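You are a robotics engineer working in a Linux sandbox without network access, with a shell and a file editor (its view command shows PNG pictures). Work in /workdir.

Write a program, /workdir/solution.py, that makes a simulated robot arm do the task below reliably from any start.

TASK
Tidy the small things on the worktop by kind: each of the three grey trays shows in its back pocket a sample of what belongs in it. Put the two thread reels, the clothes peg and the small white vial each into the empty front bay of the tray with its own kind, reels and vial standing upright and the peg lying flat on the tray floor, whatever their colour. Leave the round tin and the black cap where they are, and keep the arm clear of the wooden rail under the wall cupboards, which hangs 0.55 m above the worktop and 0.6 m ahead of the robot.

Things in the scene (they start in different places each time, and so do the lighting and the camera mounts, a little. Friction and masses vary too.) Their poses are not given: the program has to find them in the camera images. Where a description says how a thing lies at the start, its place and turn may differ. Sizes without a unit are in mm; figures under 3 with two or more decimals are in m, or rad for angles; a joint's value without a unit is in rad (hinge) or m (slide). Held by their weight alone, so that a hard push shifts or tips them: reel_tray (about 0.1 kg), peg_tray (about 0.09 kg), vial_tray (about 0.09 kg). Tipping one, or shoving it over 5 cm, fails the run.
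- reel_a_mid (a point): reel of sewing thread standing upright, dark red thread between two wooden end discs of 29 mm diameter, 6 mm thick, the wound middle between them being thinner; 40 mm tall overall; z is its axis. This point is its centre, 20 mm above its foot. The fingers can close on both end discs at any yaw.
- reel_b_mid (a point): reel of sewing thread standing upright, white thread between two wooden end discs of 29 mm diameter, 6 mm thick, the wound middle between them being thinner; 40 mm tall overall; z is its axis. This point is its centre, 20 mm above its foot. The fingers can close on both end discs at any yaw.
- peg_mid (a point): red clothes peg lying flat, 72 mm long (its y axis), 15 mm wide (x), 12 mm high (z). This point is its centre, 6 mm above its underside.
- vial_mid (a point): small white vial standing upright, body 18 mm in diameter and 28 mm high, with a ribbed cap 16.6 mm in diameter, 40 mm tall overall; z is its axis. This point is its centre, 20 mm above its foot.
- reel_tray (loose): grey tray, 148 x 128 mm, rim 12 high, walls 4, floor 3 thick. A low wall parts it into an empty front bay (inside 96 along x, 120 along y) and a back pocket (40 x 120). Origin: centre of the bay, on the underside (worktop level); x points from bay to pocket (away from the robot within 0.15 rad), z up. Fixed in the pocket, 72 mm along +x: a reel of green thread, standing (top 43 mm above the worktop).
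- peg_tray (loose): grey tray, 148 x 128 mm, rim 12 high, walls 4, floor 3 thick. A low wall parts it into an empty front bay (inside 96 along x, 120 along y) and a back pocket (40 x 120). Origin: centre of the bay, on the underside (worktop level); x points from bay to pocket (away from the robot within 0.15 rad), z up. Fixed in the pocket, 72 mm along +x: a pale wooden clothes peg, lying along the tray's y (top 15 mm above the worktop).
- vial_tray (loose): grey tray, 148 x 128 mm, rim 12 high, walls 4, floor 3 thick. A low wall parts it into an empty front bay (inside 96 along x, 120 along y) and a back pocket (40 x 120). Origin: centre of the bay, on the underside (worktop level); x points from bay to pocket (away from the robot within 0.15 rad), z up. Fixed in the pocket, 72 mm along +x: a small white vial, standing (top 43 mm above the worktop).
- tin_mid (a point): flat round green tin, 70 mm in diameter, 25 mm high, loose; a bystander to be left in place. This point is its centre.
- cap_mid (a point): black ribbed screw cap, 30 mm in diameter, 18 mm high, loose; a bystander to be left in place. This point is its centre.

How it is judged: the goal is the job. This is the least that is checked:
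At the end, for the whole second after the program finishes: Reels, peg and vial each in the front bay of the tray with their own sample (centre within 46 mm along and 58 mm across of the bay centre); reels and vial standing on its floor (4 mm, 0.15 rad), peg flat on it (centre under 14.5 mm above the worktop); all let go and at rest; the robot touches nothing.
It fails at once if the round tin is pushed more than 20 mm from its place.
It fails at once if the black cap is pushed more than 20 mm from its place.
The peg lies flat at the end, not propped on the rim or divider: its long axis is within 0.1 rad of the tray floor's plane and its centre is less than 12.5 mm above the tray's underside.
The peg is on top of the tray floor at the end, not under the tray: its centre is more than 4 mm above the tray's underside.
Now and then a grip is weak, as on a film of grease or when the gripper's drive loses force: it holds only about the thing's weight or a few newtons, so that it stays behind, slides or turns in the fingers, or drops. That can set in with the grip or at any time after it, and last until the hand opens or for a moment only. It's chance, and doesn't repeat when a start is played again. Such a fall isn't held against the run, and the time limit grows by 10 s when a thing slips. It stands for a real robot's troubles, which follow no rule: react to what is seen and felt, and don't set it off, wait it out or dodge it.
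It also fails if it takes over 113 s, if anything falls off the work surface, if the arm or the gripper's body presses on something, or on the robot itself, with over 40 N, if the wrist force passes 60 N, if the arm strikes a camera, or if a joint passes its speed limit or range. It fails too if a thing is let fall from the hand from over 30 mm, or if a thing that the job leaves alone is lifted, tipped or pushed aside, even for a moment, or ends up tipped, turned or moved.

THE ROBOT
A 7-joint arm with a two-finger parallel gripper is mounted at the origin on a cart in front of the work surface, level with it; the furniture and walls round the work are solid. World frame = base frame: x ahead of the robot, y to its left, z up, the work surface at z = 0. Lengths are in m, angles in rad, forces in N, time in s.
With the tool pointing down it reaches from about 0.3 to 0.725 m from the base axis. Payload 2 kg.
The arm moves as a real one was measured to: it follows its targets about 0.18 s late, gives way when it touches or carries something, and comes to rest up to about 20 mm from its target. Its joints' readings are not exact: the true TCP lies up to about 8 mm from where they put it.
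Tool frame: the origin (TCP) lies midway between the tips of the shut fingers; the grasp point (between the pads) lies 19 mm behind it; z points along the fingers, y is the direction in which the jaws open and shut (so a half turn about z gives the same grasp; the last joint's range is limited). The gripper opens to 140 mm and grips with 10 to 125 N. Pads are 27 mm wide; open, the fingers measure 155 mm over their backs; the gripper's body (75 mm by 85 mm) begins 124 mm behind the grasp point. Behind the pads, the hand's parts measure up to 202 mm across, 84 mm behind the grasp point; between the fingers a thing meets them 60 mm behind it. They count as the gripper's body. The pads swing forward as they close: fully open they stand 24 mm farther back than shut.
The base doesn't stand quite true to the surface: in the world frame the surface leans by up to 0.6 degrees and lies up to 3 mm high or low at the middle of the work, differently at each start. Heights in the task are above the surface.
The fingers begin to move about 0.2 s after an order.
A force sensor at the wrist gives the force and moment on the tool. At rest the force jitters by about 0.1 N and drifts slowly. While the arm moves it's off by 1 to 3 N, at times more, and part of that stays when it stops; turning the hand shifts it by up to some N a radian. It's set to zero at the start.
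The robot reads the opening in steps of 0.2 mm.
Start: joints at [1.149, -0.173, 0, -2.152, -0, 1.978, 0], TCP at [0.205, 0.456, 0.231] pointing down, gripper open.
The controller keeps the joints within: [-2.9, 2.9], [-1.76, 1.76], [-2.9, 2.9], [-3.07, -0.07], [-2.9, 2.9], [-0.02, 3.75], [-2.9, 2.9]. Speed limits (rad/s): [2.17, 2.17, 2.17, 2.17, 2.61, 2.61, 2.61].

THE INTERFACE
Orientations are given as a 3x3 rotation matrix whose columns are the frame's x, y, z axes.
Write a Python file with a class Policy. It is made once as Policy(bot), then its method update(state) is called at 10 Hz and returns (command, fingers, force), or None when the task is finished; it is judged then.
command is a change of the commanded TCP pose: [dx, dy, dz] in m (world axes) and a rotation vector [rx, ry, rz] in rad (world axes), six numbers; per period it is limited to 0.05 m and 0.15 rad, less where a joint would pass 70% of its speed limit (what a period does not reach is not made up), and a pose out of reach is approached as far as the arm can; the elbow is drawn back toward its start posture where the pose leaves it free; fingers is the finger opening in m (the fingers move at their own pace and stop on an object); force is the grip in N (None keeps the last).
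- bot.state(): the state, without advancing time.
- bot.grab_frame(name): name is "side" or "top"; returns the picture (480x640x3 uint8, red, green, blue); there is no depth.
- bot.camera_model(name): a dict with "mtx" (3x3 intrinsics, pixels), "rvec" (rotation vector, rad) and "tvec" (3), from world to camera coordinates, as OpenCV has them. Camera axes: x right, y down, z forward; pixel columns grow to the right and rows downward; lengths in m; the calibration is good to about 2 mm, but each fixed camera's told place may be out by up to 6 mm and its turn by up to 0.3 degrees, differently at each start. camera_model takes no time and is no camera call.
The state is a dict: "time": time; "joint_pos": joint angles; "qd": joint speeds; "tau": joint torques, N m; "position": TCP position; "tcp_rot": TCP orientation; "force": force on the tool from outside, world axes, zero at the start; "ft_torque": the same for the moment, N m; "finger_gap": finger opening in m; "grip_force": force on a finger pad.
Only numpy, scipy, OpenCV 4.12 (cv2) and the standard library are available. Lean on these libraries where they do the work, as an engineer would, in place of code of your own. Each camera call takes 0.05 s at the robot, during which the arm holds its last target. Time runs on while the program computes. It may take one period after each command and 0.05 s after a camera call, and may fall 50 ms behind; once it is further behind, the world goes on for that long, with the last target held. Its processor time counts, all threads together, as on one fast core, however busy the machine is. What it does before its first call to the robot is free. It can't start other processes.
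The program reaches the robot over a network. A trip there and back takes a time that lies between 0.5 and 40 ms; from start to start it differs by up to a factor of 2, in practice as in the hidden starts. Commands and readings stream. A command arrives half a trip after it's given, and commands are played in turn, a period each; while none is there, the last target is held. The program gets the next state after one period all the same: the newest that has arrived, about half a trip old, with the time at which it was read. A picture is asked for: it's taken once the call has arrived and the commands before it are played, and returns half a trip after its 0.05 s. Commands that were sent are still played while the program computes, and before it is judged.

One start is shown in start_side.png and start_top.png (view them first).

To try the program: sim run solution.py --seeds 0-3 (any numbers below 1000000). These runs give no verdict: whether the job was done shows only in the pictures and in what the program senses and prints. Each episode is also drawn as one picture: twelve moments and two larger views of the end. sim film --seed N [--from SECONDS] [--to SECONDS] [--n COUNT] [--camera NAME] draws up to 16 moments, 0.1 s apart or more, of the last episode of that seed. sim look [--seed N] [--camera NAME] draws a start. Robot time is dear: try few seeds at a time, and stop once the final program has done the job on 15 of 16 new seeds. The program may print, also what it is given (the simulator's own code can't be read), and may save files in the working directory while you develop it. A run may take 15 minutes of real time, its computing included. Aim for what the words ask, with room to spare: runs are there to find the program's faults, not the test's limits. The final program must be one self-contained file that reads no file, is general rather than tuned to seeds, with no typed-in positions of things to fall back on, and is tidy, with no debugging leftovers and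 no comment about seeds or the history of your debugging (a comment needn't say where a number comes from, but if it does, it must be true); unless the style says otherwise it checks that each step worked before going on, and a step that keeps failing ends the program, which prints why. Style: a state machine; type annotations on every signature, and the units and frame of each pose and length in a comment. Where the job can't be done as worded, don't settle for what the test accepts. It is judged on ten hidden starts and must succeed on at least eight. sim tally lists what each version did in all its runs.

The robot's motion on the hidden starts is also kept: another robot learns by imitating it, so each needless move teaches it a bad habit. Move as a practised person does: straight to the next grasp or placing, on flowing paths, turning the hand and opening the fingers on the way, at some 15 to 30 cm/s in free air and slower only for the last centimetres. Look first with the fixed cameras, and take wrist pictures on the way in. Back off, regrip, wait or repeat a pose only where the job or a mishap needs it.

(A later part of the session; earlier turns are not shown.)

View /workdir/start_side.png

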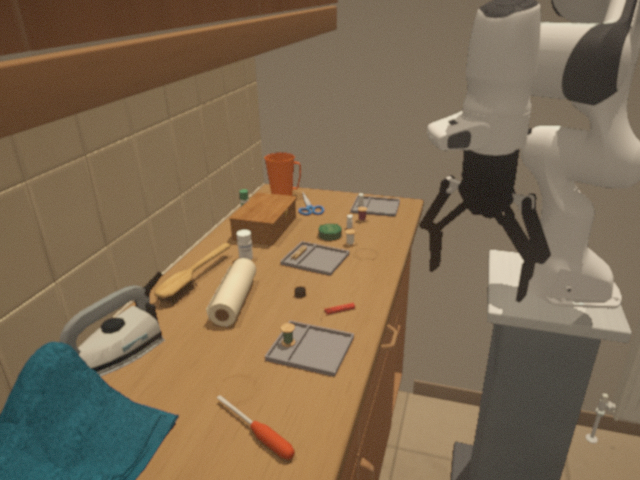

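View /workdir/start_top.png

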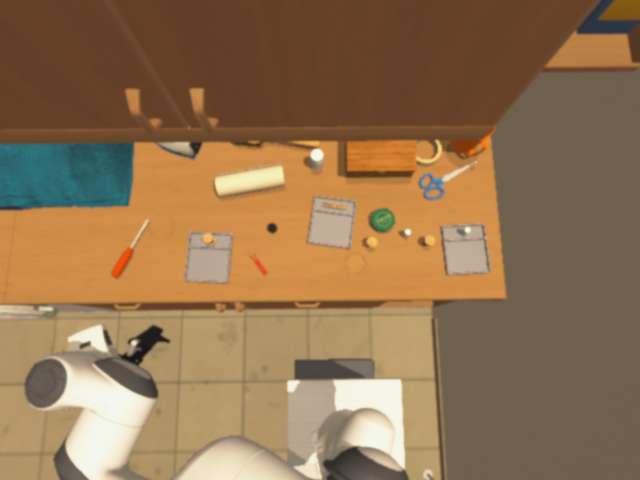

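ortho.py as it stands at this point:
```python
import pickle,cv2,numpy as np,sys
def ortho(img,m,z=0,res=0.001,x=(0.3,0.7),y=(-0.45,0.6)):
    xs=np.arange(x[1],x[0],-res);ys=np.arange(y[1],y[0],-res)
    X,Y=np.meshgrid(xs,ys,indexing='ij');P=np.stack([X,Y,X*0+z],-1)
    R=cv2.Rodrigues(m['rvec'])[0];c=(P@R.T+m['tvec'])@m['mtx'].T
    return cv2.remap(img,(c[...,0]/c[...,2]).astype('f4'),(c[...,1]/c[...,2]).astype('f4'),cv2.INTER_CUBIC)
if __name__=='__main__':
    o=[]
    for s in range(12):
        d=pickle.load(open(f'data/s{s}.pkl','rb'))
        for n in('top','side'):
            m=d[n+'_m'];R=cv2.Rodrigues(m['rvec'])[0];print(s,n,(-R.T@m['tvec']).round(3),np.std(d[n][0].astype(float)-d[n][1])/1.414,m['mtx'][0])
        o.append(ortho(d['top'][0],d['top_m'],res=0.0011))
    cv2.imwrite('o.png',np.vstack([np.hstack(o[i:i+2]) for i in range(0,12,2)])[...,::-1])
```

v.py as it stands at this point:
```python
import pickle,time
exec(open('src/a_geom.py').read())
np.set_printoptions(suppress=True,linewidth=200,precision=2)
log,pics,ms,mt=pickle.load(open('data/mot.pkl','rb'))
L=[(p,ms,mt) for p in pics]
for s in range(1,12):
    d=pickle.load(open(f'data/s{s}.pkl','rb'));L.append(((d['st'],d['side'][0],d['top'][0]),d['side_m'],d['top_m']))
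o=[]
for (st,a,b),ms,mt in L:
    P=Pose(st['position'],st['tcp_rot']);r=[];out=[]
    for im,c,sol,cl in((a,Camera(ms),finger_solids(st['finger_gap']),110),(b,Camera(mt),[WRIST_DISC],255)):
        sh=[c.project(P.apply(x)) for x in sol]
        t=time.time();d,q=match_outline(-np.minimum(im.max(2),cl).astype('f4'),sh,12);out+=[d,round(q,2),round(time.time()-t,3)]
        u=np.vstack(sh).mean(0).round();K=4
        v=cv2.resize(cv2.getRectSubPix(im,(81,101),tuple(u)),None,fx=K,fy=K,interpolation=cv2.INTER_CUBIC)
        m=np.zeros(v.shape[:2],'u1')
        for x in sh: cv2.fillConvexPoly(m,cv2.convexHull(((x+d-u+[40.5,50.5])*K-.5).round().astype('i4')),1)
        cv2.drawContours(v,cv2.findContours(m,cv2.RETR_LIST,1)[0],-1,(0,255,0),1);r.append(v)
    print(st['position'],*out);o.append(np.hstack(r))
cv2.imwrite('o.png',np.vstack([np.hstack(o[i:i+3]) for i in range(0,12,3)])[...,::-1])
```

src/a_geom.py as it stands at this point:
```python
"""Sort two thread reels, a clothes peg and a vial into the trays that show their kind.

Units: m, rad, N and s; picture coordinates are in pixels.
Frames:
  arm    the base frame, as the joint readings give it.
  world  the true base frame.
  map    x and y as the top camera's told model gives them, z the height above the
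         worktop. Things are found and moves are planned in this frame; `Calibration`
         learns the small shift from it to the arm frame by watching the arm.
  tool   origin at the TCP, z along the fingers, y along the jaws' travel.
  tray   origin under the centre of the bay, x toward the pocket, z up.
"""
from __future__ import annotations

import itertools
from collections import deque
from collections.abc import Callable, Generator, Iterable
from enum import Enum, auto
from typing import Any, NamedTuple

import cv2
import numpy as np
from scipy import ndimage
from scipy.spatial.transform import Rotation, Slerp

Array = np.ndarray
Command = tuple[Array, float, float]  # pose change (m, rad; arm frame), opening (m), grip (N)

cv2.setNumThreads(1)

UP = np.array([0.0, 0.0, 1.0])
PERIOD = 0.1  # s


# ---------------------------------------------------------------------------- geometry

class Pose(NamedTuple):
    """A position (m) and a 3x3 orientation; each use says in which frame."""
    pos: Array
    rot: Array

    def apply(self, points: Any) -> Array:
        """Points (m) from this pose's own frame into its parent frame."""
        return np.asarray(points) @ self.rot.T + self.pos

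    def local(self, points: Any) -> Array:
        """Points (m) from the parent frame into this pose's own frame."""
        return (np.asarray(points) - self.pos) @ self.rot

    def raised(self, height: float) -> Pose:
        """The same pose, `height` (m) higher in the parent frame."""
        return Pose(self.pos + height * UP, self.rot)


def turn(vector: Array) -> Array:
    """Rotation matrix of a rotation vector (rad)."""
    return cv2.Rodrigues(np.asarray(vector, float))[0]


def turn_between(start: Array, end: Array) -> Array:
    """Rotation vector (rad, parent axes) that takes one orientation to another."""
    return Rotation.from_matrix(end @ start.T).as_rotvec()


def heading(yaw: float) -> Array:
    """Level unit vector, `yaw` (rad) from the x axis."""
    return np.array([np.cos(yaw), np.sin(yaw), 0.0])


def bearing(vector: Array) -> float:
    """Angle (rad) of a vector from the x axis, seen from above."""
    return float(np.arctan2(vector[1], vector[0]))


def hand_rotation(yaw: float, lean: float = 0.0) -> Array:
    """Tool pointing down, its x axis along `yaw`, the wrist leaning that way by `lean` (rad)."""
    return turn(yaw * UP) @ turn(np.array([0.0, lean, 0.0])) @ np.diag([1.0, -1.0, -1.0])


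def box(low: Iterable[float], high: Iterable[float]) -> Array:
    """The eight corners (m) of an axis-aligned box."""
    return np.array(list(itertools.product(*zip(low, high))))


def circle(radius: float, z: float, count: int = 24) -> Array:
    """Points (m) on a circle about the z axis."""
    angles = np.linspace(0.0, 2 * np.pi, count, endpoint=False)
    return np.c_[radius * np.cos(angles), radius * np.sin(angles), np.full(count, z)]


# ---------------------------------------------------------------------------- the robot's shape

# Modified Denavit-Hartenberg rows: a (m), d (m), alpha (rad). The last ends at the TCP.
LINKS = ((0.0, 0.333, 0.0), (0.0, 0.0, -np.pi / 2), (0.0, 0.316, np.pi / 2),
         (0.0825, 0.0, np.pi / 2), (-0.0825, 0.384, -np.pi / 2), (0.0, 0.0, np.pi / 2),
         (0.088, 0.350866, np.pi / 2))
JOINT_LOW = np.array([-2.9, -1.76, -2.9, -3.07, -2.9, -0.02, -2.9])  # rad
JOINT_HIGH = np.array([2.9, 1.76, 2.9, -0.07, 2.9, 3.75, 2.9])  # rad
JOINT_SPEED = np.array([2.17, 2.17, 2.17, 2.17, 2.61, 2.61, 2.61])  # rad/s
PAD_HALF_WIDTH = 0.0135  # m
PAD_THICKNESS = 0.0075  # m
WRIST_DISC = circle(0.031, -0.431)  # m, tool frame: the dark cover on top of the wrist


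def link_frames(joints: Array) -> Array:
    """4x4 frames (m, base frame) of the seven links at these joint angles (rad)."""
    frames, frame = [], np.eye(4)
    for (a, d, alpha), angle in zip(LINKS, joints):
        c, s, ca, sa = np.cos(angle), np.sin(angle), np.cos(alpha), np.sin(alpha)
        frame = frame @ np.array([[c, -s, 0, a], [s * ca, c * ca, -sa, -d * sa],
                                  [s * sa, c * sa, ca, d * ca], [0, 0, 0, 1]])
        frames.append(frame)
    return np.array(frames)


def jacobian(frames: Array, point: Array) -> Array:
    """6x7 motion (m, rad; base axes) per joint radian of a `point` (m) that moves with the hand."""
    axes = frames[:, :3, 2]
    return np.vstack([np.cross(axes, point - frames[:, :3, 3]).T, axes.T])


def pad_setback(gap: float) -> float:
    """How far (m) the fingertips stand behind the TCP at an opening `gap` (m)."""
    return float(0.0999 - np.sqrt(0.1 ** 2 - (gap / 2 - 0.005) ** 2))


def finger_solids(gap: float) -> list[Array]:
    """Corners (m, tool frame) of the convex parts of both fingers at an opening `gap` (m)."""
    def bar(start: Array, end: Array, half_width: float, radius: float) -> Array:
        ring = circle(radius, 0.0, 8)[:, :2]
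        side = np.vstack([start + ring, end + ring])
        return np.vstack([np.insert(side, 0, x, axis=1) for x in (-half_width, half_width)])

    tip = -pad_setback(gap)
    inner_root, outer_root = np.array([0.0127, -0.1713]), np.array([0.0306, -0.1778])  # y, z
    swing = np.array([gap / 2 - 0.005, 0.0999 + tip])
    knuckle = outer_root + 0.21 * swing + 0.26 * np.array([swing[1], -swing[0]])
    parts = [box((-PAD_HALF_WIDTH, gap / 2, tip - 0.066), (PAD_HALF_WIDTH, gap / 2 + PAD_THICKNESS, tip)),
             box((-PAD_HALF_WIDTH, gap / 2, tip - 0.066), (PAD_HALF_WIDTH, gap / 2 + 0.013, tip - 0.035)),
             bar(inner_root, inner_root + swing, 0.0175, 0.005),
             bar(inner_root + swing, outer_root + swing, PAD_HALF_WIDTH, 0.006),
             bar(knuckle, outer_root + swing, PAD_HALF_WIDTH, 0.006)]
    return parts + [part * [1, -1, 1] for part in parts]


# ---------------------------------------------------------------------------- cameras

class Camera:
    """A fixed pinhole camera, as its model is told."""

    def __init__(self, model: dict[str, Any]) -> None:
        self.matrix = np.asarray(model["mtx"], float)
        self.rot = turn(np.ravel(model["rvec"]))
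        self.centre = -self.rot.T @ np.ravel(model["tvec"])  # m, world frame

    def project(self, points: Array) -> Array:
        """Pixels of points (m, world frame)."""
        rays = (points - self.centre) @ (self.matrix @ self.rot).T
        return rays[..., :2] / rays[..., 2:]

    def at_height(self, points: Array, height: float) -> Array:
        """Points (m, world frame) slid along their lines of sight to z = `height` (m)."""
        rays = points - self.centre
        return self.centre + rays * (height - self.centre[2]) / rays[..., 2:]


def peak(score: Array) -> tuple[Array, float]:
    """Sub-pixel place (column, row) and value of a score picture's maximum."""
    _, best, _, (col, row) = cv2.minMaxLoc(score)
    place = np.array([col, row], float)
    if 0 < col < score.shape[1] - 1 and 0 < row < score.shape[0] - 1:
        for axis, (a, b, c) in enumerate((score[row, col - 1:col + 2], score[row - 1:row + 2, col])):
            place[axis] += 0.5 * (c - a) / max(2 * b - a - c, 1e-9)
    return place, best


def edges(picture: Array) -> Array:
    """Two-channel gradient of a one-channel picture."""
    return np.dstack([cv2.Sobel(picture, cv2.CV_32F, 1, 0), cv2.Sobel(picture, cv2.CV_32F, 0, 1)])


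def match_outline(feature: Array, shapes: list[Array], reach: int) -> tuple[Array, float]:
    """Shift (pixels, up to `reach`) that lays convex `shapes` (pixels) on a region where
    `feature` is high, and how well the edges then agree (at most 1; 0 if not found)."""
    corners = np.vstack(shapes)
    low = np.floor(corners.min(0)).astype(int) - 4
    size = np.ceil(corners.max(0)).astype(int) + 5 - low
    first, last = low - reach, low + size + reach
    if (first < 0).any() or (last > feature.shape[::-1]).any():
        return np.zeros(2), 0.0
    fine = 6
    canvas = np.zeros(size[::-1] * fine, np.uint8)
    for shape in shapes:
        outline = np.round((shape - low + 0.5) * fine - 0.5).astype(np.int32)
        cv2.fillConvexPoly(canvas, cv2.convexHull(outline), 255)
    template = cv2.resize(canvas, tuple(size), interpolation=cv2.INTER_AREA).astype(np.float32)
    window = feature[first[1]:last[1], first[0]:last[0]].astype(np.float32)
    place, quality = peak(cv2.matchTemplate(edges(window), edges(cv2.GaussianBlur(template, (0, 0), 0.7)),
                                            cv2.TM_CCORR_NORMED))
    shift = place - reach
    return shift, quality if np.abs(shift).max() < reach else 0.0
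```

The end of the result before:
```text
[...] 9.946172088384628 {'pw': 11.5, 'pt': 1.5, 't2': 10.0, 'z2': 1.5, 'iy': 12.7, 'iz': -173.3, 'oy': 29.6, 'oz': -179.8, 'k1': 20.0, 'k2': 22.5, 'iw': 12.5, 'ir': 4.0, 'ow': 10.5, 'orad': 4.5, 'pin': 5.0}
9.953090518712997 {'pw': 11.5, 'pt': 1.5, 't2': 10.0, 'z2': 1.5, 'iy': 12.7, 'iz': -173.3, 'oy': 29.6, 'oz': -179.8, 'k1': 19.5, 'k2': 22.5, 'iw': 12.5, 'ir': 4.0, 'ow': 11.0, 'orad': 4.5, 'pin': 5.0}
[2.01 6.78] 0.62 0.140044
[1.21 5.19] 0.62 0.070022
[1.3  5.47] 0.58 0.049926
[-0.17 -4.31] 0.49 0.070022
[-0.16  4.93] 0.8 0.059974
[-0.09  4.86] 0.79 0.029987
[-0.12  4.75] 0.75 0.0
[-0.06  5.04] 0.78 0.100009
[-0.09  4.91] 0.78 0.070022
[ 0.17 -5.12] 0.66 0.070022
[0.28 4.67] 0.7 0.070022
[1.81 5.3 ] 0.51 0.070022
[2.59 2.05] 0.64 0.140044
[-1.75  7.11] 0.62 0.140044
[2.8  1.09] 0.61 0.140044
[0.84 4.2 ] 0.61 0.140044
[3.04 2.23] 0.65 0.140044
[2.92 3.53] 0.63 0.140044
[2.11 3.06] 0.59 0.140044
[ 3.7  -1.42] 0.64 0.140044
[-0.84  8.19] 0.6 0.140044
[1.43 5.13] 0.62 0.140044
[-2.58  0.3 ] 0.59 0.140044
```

```bash
cd /workdir; python3 - <<'E'
s=open('src/a_geom.py').read()
a=s.index('    tip = -pad_setback(gap)\n    inner_root');b=s.index('    return parts + [part')
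s=s[:a]+'''    tip = -pad_setback(gap)
    inner_root, outer_root = np.array([0.0127, -0.1733]), np.array([0.0296, -0.1798])  # y, z
    swing = np.array([gap / 2 - 0.005, 0.0999 + tip])
    knuckle = outer_root + 0.195 * swing + 0.225 * np.array([swing[1], -swing[0]])
    parts = [box((-0.0115, gap / 2 + 0.0015, tip - 0.066), (0.0115, gap / 2 + 0.005, tip)),
             box((-0.0115, gap / 2 + 0.0015, tip - 0.066), (0.0115, gap / 2 + 0.009, tip - 0.030)),
             bar(inner_root, inner_root + swing, 0.0125, 0.004),
             bar(inner_root + swing, outer_root + swing, 0.011, 0.0045),
             bar(knuckle, outer_root + swing, 0.011, 0.0045)]
'''+s[b:]
s=s.replace('''def match_outline(feature: Array, shapes: list[Array], reach: int) -> tuple[Array, float]:
    """Shift (pixels, up to `reach`) that lays convex `shapes` (pixels) on a region where
    `feature` is high, and how well the edges then agree (at most 1; 0 if not found)."""
    corners = np.vstack(shapes)
    low = np.floor(corners.min(0)).astype(int) - 4
    size = np.ceil(corners.max(0)).astype(int) + 5 - low''','''def match_outline(feature: Array, shapes: list[Array], focus: Array, reach: int) -> tuple[Array, float]:
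    """Shift (pixels, up to `reach`) that lays convex `shapes` (pixels) on a region where
    `feature` is high, and how well the edges then agree (at most 1; 0 if not found).
    Only the rectangle round the `focus` pixels is compared."""
    low = np.floor(focus.min(0)).astype(int) - 4
    size = np.ceil(focus.max(0)).astype(int) + 5 - low''')
open('src/a_geom.py','w').write(s)
E
cat > v.py <<'E'
import pickle
exec(open('src/a_geom.py').read())
from ortho import ortho
o=[]
for s in range(12,32):
    d=pickle.load(open(f'data/s{s}.pkl','rb'))
    o.append(ortho(d['top'][0],d['top_m'],res=0.002,x=(.32,.78),y=(-.52,.7)))
o.append(o[0]*0)
cv2.imwrite('o.png',np.vstack([np.hstack(o[i:i+3]) for i in range(0,21,3)])[...,::-1])
E
python3 v.py
```

View /workdir/o.png

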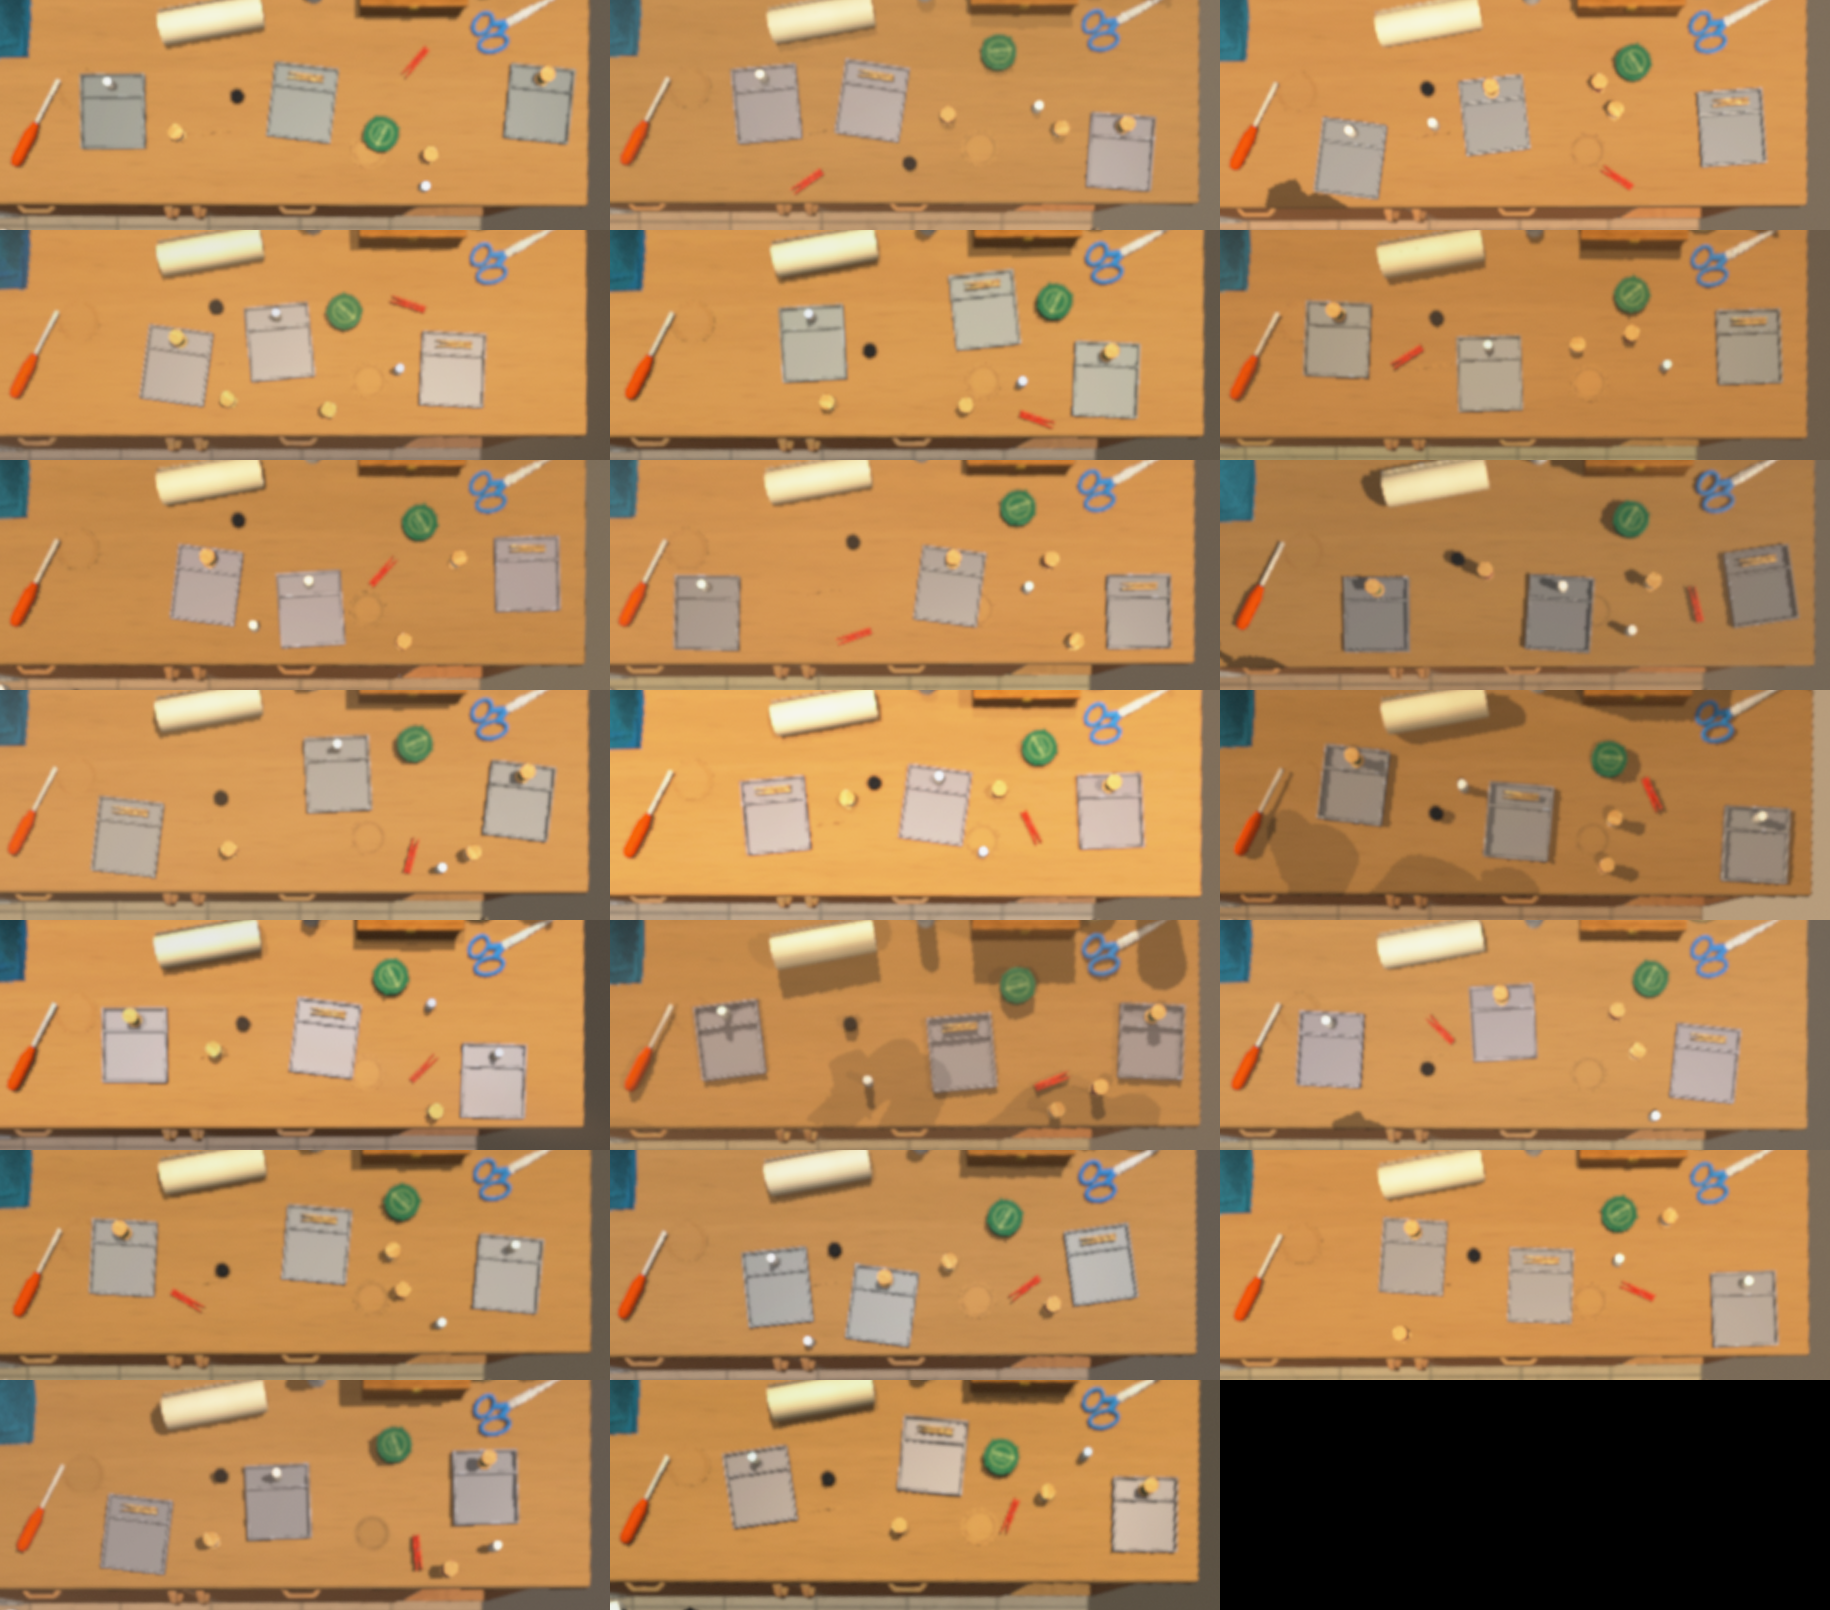

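```bash
cd /workdir; cat > src/b_see.py <<'E'


# ---------------------------------------------------------------------------- things and trays

class Kind(NamedTuple):
    """A kind of thing. Sizes are in m, as it is meant to rest."""
    name: str
    count: int
    width: float  # between the jaws
    length: float  # along its axis
    height: float
    tip_height: float  # of the fingertips above its underside when gripped


REEL = Kind("reel", 2, 0.029, 0.040, 0.040, 0.003)
PEG = Kind("peg", 1, 0.015, 0.072, 0.012, 0.003)
VIAL = Kind("vial", 1, 0.018, 0.040, 0.040, 0.006)
KINDS = (REEL, PEG, VIAL)

TRAY_LOW, TRAY_HIGH = (-0.052, -0.064, 0.0), (0.096, 0.064, 0.012)  # m, tray frame
BAY_HALF = np.array([0.048, 0.060])  # m, tray x and y
POCKET_X = 0.072  # m, tray frame
TRAY_FLOOR = 0.003  # m above the worktop
REACH = 0.735  # m from the base axis: nothing farther out can be gripped


class Thing(NamedTuple):
    """A thing to sort: its centre (m) and unit long axis, map frame."""
    kind: Kind
    centre: Array
    axis: Array

    def toppled(self) -> bool:
        """Whether it lies on its side but ought to stand."""
        return self.kind is not PEG and self.axis[2] < 0.5

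    def surface(self) -> Array:
        """Points (m, map frame) on its surface."""
        across = heading(bearing(self.axis) + np.pi / 2)
        frame = Pose(self.centre, np.c_[across, np.cross(self.axis, across), self.axis])
        return frame.apply(np.vstack([circle(self.kind.width / 2, share * self.kind.length, 12)
                                      for share in np.linspace(-0.5, 0.5, 5)]))


def tray_surface(tray: Pose, kind: Kind) -> Array:
    """Points (m, map frame) on a tray's walls and on its sample."""
    (x0, y0, _), (x1, y1, z) = TRAY_LOW, TRAY_HIGH
    walls = [np.linspace((x, y0, z), (x, y1, z), 17) for x in (x0, -BAY_HALF[0], BAY_HALF[0], x1)]
    walls += [np.linspace((x0, y, z), (x1, y, z), 19) for y in (y0, -BAY_HALF[1], BAY_HALF[1], y1)]
    sample = Thing(kind, tray.apply([POCKET_X, 0.0, TRAY_FLOOR + kind.height / 2]),
                   tray.rot[:, 1] if kind is PEG else UP)
    return np.vstack([tray.apply(np.vstack(walls)), sample.surface()])


class Failure(Exception):
    """The job cannot go on; the message says why."""


# ---------------------------------------------------------------------------- the worktop from above

CELL = 0.002  # m, side of a cell of the plan view
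CELLS = np.stack(np.meshgrid(np.arange(0.34, 0.79, CELL), np.arange(-0.56, 0.68, CELL), 0.0,
                             indexing="ij"), -1)[:, :, 0]  # m, map frame; rows run along x


def disc(radius: float) -> Array:
    """Round mask of `radius` (m) in plan cells."""
    span = np.arange(-int(radius / CELL), int(radius / CELL) + 1) * CELL
    return (np.hypot(*np.meshgrid(span, span)) <= radius).astype(np.uint8)


def spot_contrast(feature: Array, radius: float) -> Array:
    """By how much a round spot of `radius` (m) about each cell exceeds nearly all its surroundings."""
    core = disc(0.7 * radius).astype(np.float32)
    steps = np.round(circle(radius + 0.006, 0.0, 12)[:, :2] / CELL).astype(int)
    ring = np.sort([np.roll(feature, step, (0, 1)) for step in steps], axis=0)
    return cv2.filter2D(feature, -1, core / core.sum()) - ring[-3]


def blobs(mask: Array) -> list[Array]:
    """The cells' places (m, map frame) in each connected patch of a mask, largest first."""
    count, labels = cv2.connectedComponents(mask.astype(np.uint8))
    places, owners = CELLS[labels > 0], labels[labels > 0]
    return sorted((places[owners == i] for i in range(1, count)), key=len, reverse=True)


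def extent(places: Array) -> tuple[float, float, Array]:
    """Length and width (m) and unit long axis of the rectangle most like a patch of cells."""
    spread, axes = np.linalg.eigh(np.cov(places[:, :2].T, bias=True))
    width, length = np.sqrt(12 * np.abs(spread))
    return length, width, np.append(axes[:, 1], 0.0)


class PlanView:
    """A top picture laid onto the worktop's plane, its colours as log ratios to the bare wood."""

    def __init__(self, picture: Array, camera: Camera, joints: Array) -> None:
        self.camera = camera
        pixels = camera.project(CELLS).astype(np.float32)
        colour = np.log(cv2.remap(picture, pixels, None, cv2.INTER_CUBIC).astype(np.float32) + 4)
        colour -= np.median(colour[::3, ::3], axis=(0, 1))
        self.light = colour[..., 1].copy()
        self.green = colour[..., 1] - colour[..., 0]  # these two barely change in shadow
        self.blue = colour[..., 2] - colour[..., 0]
        self.wood = (np.abs(self.green) < 0.13) & (np.abs(self.blue) < 0.3) & (self.light > -0.9)
        worktop = blobs(cv2.erode((self.wood & (self.blue < 0.2)).astype(np.uint8), disc(0.008)))[0]
        self.visible = self.cover(worktop, 0.006) & ~self._arm(joints)

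    def cover(self, points: Array, margin: float = 0.0) -> Array:
        """Mask of the cells behind the convex hull of points (m, map frame), grown by `margin` (m)."""
        cells = (self.camera.at_height(points, 0.0) - CELLS[0, 0])[:, 1::-1] / CELL
        hull = cv2.convexHull(np.round(cells).astype(np.int32))
        mask = cv2.fillConvexPoly(np.zeros(CELLS.shape[:2], np.uint8), hull, 1)
        return cv2.polylines(mask, [hull], True, 1, 1 + 2 * round(margin / CELL)) > 0

    def _arm(self, joints: Array) -> Array:
        """Mask of the cells that the arm hides at these joint angles (rad)."""
        frames = link_frames(joints)
        elbow, wrist, tcp = frames[[3, 5, 6], :3, 3]
        flange, crown = (tcp - back * frames[6, :3, 2] for back in (0.22, 0.43))
        limbs = ((elbow, wrist, 0.075), (wrist, crown, 0.05), (crown, flange, 0.05), (flange, tcp, 0.045),
                 (wrist, wrist + 0.08 * frames[4, :3, 1], 0.055))
        return np.any([self.cover(np.vstack([a + circle(radius, 0.0), b + circle(radius, 0.0)]))
                       for a, b, radius in limbs], axis=0)

    def _spots(self, score: Array, floor: float) -> list[tuple[int, int]]:
        """Cells of the separate maxima of `score` that exceed `floor`, best first."""
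        tops = (score > floor) & (score == cv2.dilate(score, np.ones((15, 15), np.uint8)))
        return sorted(map(tuple, np.argwhere(tops)), key=lambda cell: -score[cell])

    def _fit(self, feature: Array, points: Array, reach: int) -> tuple[Array, float]:
        """Shift (m, map frame) that best lays a convex body's points (m) on `feature`, and its quality."""
        border = 20
        cells = (self.camera.at_height(points, 0.0) - CELLS[0, 0])[:, 1::-1] / CELL + border
        shift, quality = match_outline(np.pad(feature, border, "edge"), [cells], cells, reach)
        return np.array([shift[1], shift[0], 0.0]) * CELL, quality

    def trays(self) -> dict[Kind, Pose]:
        """The pose (map frame) of each kind's tray."""
        grey = np.clip(self.blue, 0.1, 0.7) * (self.green < 0.6) * self.visible
        grey = cv2.morphologyEx(grey, cv2.MORPH_CLOSE, np.ones((3, 3), np.uint8))
        filled = cv2.blur(grey, (64, 74)) * (np.linalg.norm(CELLS, axis=2) < REACH + 0.05)
        body = box(TRAY_LOW, TRAY_HIGH)
        poses, samples = [], []
        for _ in KINDS:
            middle = CELLS[np.unravel_index(filled.argmax(), filled.shape)]
            if filled.max() < 0.35:
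                raise Failure("fewer than three trays are in view")
            filled[np.abs(CELLS - middle).max(2) < 0.115] = 0
            yaws = np.linspace(-0.21, 0.21, 15)
            guesses = [Pose(middle - body[:, 0].mean() * heading(yaw), turn(yaw * UP)) for yaw in yaws]
            fits = [self._fit(grey, guess.apply(body), 6) for guess in guesses]
            best = int(np.argmax([quality for _, quality in fits]))
            poses.append(Pose(guesses[best].pos + fits[best][0], guesses[best].rot))
            pocket = self.cover(poses[-1].apply(box((0.056, -0.045, 0.01), (0.088, 0.045, 0.02))))
            samples.append(CELLS[pocket & (self.blue < 0.6 * np.median(self.blue[self.cover(poses[-1].apply(body))]))])
        # Of the three samples the vial shows no wood, and the peg's wood is longer than the reel's.
        vial, *wooden = np.argsort([len(sample) for sample in samples])
        if len(samples[wooden[0]]) < 20:
            raise Failure("the samples in the trays cannot be told apart")
        reel, peg = sorted(wooden, key=lambda i: extent(samples[i])[0])
        return {REEL: poses[reel], PEG: poses[peg], VIAL: poses[vial]}
E
cat > v.py <<'E'
import pickle,time
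exec(open('src/a_geom.py').read()+open('src/b_see.py').read())
np.set_printoptions(suppress=True,linewidth=200,precision=2)
o=[]
for s in range(32):
    d=pickle.load(open(f'data/s{s}.pkl','rb'));t=time.time()
    c=Camera(d['top_m']);v=PlanView(d['top'][0],c,d['st']['joint_pos']);t1=time.time();T=v.trays();t2=time.time()
    ok=v.visible&(np.linalg.norm(CELLS,axis=2)<REACH)
    for k,p in T.items(): ok&=~v.cover(p.apply(box((.054,-.04,0),(.09,.04,.043))))
    F=v.light-1.5*np.clip(v.blue-.25,0,None)
    sc=spot_contrast(F,.0145)*ok
    print(s,'%.2f %.2f'%(t1-t,t2-t1),'reel',[np.array([sc[i],v.light[i],v.green[i],v.blue[i]]) for i in v._spots(sc,.02)[:3]])
    sc=spot_contrast(v.light+v.blue-v.green,.009)*ok
    print('      vial',[np.array([sc[i],v.light[i],v.green[i],v.blue[i]]) for i in v._spots(sc,.02)[:2]],'peg',[(len(b),np.array(extent(b)[:2])*1e3) for b in blobs((v.green<-.35)&ok)],v.green[ok].min())
    im=cv2.remap(d['top'][0],c.project(CELLS).astype('f4'),None,1);im[~ok]//=2
    for (k,p),col in zip(T.items(),[(255,255,0),(255,0,0),(255,255,255)]):
        cv2.drawContours(im,cv2.findContours(v.cover(p.apply(box(TRAY_LOW,TRAY_HIGH))).astype('u1'),0,1)[0],-1,col,1)
    o.append(im[::-1,::-1])
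o.append(o[0]*0)
cv2.imwrite('o.png',np.vstack([np.hstack(o[i:i+3]) for i in range(0,33,3)])[...,::-1])
E
python3 v.py | sed 's/array//g;s/, dtype=float32//g'
```

View /workdir/o.png

```text
0 0.05 0.17 reel [([0.27, 0.27, 0.1 , 0.08]), ([0.27, 0.34, 0.15, 0.17]), ([0.26, 0.01, 0.58, 0.7 ])]
      vial [([0.82, 0.52, 0.32, 0.83]), ([ 0.2 , -0.11,  0.66,  1.47])] peg [(200, ([60.44, 13.27]))] -0.8254585
1 0.04 0.16 reel [([ 0.42, -0.04, -0.02, -0.01]), ([ 0.25, -0.01,  0.67,  0.79]), ([0.25, 0.29, 0.11, 0.11])]
      vial [([0.89, 0.54, 0.35, 0.92]), ([ 0.4 , -0.09,  0.6 ,  1.43])] peg [(185, ([55.89, 13.22]))] -0.8340845
2 0.04 0.16 reel [([0.29, 0.32, 0.17, 0.16]), ([0.25, 0.25, 0.12, 0.09]), ([0.24, 0.05, 0.55, 0.65])]
      vial [([0.9 , 0.49, 0.34, 0.87]), ([ 0.26, -0.11,  0.58,  1.38])] peg [(183, ([55.92, 12.99]))] -0.79712677
3 0.04 0.16 reel [([0.27, 0.28, 0.12, 0.11]), ([0.25, 0.31, 0.15, 0.14]), ([0.24, 0.06, 0.58, 0.67])]
      vial [([0.89, 0.51, 0.33, 0.85]), ([ 0.24, -0.1 ,  0.6 ,  1.41])] peg [(192, ([58.82, 13.17]))] -0.8165159
4 0.03 0.16 reel [([0.26, 0.09, 0.52, 0.65]), ([0.25, 0.26, 0.2 , 0.22]), ([0.2 , 0.28, 0.22, 0.28])]
      vial [([0.86, 0.36, 0.3 , 0.92]), ([ 0.36, -0.08,  0.51,  1.35])] peg [(166, ([54.71, 12.05]))] -0.83535194
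5 0.04 0.15 reel [([0.35, 0.06, 0.53, 0.66]), ([0.25, 0.27, 0.22, 0.25]), ([0.22, 0.27, 0.23, 0.28])]
      vial [([0.91, 0.36, 0.31, 0.97]), ([ 0.4 , -0.07,  0.4 ,  1.22])] peg [(149, ([51.63, 11.43]))] -0.76521635
6 0.04 0.15 reel [([0.25, 0.26, 0.12, 0.13]), ([0.25, 0.31, 0.16, 0.19]), ([0.15, 0.13, 0.49, 0.59])]
      vial [([0.85, 0.46, 0.32, 0.9 ]), ([ 0.19, -0.19,  0.4 ,  1.15])] peg [(158, ([51.73, 12.08]))] -0.67149115
7 0.03 0.15 reel [([0.28, 0.3 , 0.14, 0.13]), ([0.26, 0.28, 0.12, 0.11]), ([0.24, 0.11, 0.54, 0.65])]
      vial [([1.  , 0.49, 0.34, 0.93]), ([ 0.23, -0.1 ,  0.61,  1.47])] peg [(182, ([56.14, 13.08]))] -0.9010854
8 0.04 0.16 reel [([0.33, 0.09, 0.47, 0.6 ]), ([0.23, 0.27, 0.22, 0.25]), ([0.19, 0.27, 0.22, 0.25])]
      vial [([0.86, 0.36, 0.32, 0.98]), ([ 0.36, -0.08,  0.57,  1.44])] peg [(192, ([58.48, 13.11]))] -0.81048536
9 0.04 0.15 reel [([0.3 , 0.12, 0.59, 0.7 ]), ([0.3 , 0.35, 0.15, 0.17]), ([ 0.3 , -0.23, -0.01,  0.06])]
      vial [([1.02, 0.54, 0.35, 0.97]), ([0.2 , 0.36, 0.16, 0.18])] peg [(221, ([60.97, 14.34]))] -0.9444046
10 0.04 0.16 reel [([0.25, 0.09, 0.48, 0.56]), ([0.24, 0.3 , 0.16, 0.15]), ([0.21, 0.24, 0.12, 0.09])]
      vial [([0.84, 0.5 , 0.35, 0.89]), ([ 0.35, -0.05,  0.53,  1.31])] peg [(180, ([54.73, 12.92]))] -0.72415113
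11 0.04 0.18 reel [([0.24, 0.28, 0.07, 0.08]), ([0.22, 0.25, 0.06, 0.05]), ([0.22, 0.04, 0.56, 0.66])]
      vial [([0.94, 0.56, 0.32, 0.83]), ([ 0.42, -0.09,  0.57,  1.37])] peg [(233, ([63.28, 14.56]))] -0.9165826
12 0.04 0.16 reel [([0.28, 0.13, 0.56, 0.65]), ([0.24, 0.27, 0.13, 0.13]), ([0.24, 0.28, 0.14, 0.13])]
      vial [([0.95, 0.47, 0.33, 0.9 ]), ([ 0.35, -0.09,  0.61,  1.45])] peg [(183, ([56.83, 12.69]))] -0.7934532
13 0.04 0.15 reel [([0.25, 0.29, 0.1 , 0.09]), ([0.23, 0.27, 0.08, 0.06]), ([0.16, 0.09, 0.5 , 0.58])]
      vial [([0.88, 0.52, 0.31, 0.82]), ([ 0.24, -0.11,  0.53,  1.31])] peg [(202, ([59.22, 13.65]))] -0.73257494
14 0.04 0.16 reel [([ 0.33, -0.03, -0.01, -0.01]), ([0.26, 0.3 , 0.17, 0.15]), ([0.26, 0.26, 0.14, 0.11])]
      vial [([0.8 , 0.49, 0.35, 0.89]), ([ 0.41, -0.05,  0.07,  0.32])] peg [(203, ([60.41, 13.53]))] -0.8342681
15 0.03 0.16 reel [([0.24, 0.26, 0.17, 0.18]), ([0.22, 0.3 , 0.22, 0.25]), ([0.16, 0.1 , 0.48, 0.6 ])]
      vial [([0.85, 0.41, 0.34, 0.95]), ([ 0.37, -0.13,  0.47,  1.28])] peg [(183, ([58.42, 12.47]))] -0.6851034
16 0.04 0.16 reel [([0.35, 0.08, 0.57, 0.68]), ([0.27, 0.27, 0.15, 0.14]), ([0.26, 0.31, 0.19, 0.21])]
      vial [([0.94, 0.46, 0.34, 0.96]), ([ 0.29, -0.1 ,  0.6 ,  1.45])] peg [(199, ([58.51, 13.61]))] -0.8478842
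17 0.04 0.16 reel [([0.24, 0.27, 0.08, 0.04]), ([0.24, 0.26, 0.07, 0.03]), ([0.2 , 0.12, 0.48, 0.57])]
      vial [([0.96, 0.58, 0.37, 0.9 ]), ([ 0.41, -0.03,  0.36,  1.08])] peg [(209, ([61.78, 13.44]))] -0.7444806
18 0.04 0.15 reel [([0.27, 0.29, 0.1 , 0.07]), ([0.26, 0.32, 0.12, 0.12]), ([0.26, 0.03, 0.6 , 0.7 ])]
      vial [([0.88, 0.57, 0.34, 0.88]), ([ 0.38, -0.28,  0.08,  0.39])] peg [(175, ([53.44, 12.87]))] -0.8383603
19 0.03 0.15 reel [([0.26, 0.01, 0.61, 0.71]), ([0.26, 0.29, 0.14, 0.12]), ([0.24, 0.26, 0.12, 0.1 ])]
      vial [([0.88, 0.5 , 0.35, 0.89]), ([ 0.31, -0.08,  0.56,  1.37])] peg [(168, ([55.55, 12.08]))] -0.7075796
20 0.04 0.15 reel [([0.26, 0.04, 0.56, 0.65]), ([ 0.23,  0.27,  0.02, -0.01]), ([0.23, 0.3 , 0.04, 0.03])]
      vial [([0.88, 0.62, 0.29, 0.72]), ([0.34, 0.13, 0.1 , 0.33])] peg [(170, ([53.08, 12.83]))] -0.6146865
21 0.04 0.16 reel [([0.24, 0.28, 0.15, 0.14]), ([ 0.2 , -0.01,  0.58,  0.69]), ([0.2 , 0.24, 0.11, 0.11])]
      vial [([0.92, 0.46, 0.32, 0.87]), ([ 0.16, -0.27,  0.51,  1.31])] peg [(197, ([58.43, 13.44]))] -0.7533612
22 0.04 0.17 reel [([0.24, 0.03, 0.54, 0.69]), ([0.22, 0.23, 0.19, 0.22]), ([0.18, 0.26, 0.21, 0.27])]
      vial [([0.84, 0.34, 0.3 , 0.93]), ([ 0.34, -0.09,  0.54,  1.43])] peg [(203, ([61.78, 13.16]))] -0.8668461
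23 0.04 0.16 reel [([ 0.27,  0.27,  0.02, -0.  ]), ([ 0.25,  0.24,  0.01, -0.02]), ([0.24, 0.06, 0.56, 0.65])]
      vial [([0.83, 0.65, 0.32, 0.79]), ([ 0.25, -0.05,  0.34,  1.03])] peg [(272, ([66.8 , 16.25]))] -0.9196744
24 0.04 0.15 reel [([ 0.44, -0.01, -0.01,  0.02]), ([0.32, 0.1 , 0.57, 0.69]), ([0.28, 0.27, 0.2 , 0.23])]
      vial [([0.9 , 0.39, 0.33, 0.94]), ([ 0.39, -0.13,  0.6 ,  1.47])] peg [(111, ([47.35,  9.61]))] -0.57360935
25 0.04 0.18 reel [([ 0.26,  0.16, -0.03, -0.05]), ([ 0.26,  0.28,  0.02, -0.  ]), ([0.21, 0.08, 0.42, 0.5 ])]
      vial [([0.9 , 0.52, 0.23, 0.68]), ([ 0.38, -0.03,  0.33,  1.02])] peg [(246, ([63.63, 15.23]))] -0.77298164
26 0.03 0.16 reel [([0.23, 0.27, 0.12, 0.1 ]), ([0.23, 0.04, 0.53, 0.63]), ([0.22, 0.31, 0.15, 0.15])]
      vial [([0.9 , 0.48, 0.32, 0.84]), ([ 0.37, -0.05,  0.49,  1.25])] peg [(169, ([54.93, 12.31]))] -0.701015
27 0.05 0.16 reel [([0.3 , 0.08, 0.55, 0.67]), ([0.26, 0.31, 0.11, 0.13]), ([0.22, 0.26, 0.08, 0.08])]
      vial [([0.99, 0.53, 0.33, 0.91]), ([0.17, 0.3 , 0.1 , 0.12])] peg [(194, ([58.2, 13.2]))] -0.8329501
28 0.04 0.15 reel [([0.34, 0.17, 0.53, 0.61]), ([0.25, 0.31, 0.11, 0.11]), ([0.24, 0.28, 0.08, 0.08])]
      vial [([0.93, 0.52, 0.31, 0.83]), ([ 0.35, -0.39,  0.11,  0.44])] peg [(178, ([54.18, 13.15]))] -0.78707886
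29 0.04 0.15 reel [([ 0.33,  0.  , -0.  , -0.  ]), ([0.28, 0.31, 0.17, 0.18]), ([ 0.26, -0.01, -0.01, -0.02])]
      vial [([0.82, 0.5 , 0.35, 0.92]), ([ 0.31, -0.05,  0.57,  1.39])] peg [(191, ([56.89, 13.42]))] -0.86123276
30 0.04 0.16 reel [([0.25, 0.03, 0.5 , 0.6 ]), ([0.21, 0.24, 0.05, 0.05]), ([0.19, 0.22, 0.05, 0.03])]
      vial [([0.89, 0.54, 0.3 , 0.8 ]), ([ 0.33, -0.04,  0.33,  1.02])] peg [(237, ([64.11, 14.66]))] -0.88193655
31 0.04 0.15 reel [([ 0.3 , -0.26, -0.02,  0.09]), ([ 0.3 , -0.24, -0.02,  0.07]), ([0.27, 0.19, 0.54, 0.65])]
      vial [([0.98, 0.5 , 0.35, 0.97]), ([0.18, 0.32, 0.16, 0.17])] peg [(174, ([56.41, 12.23]))] -0.82801294
```

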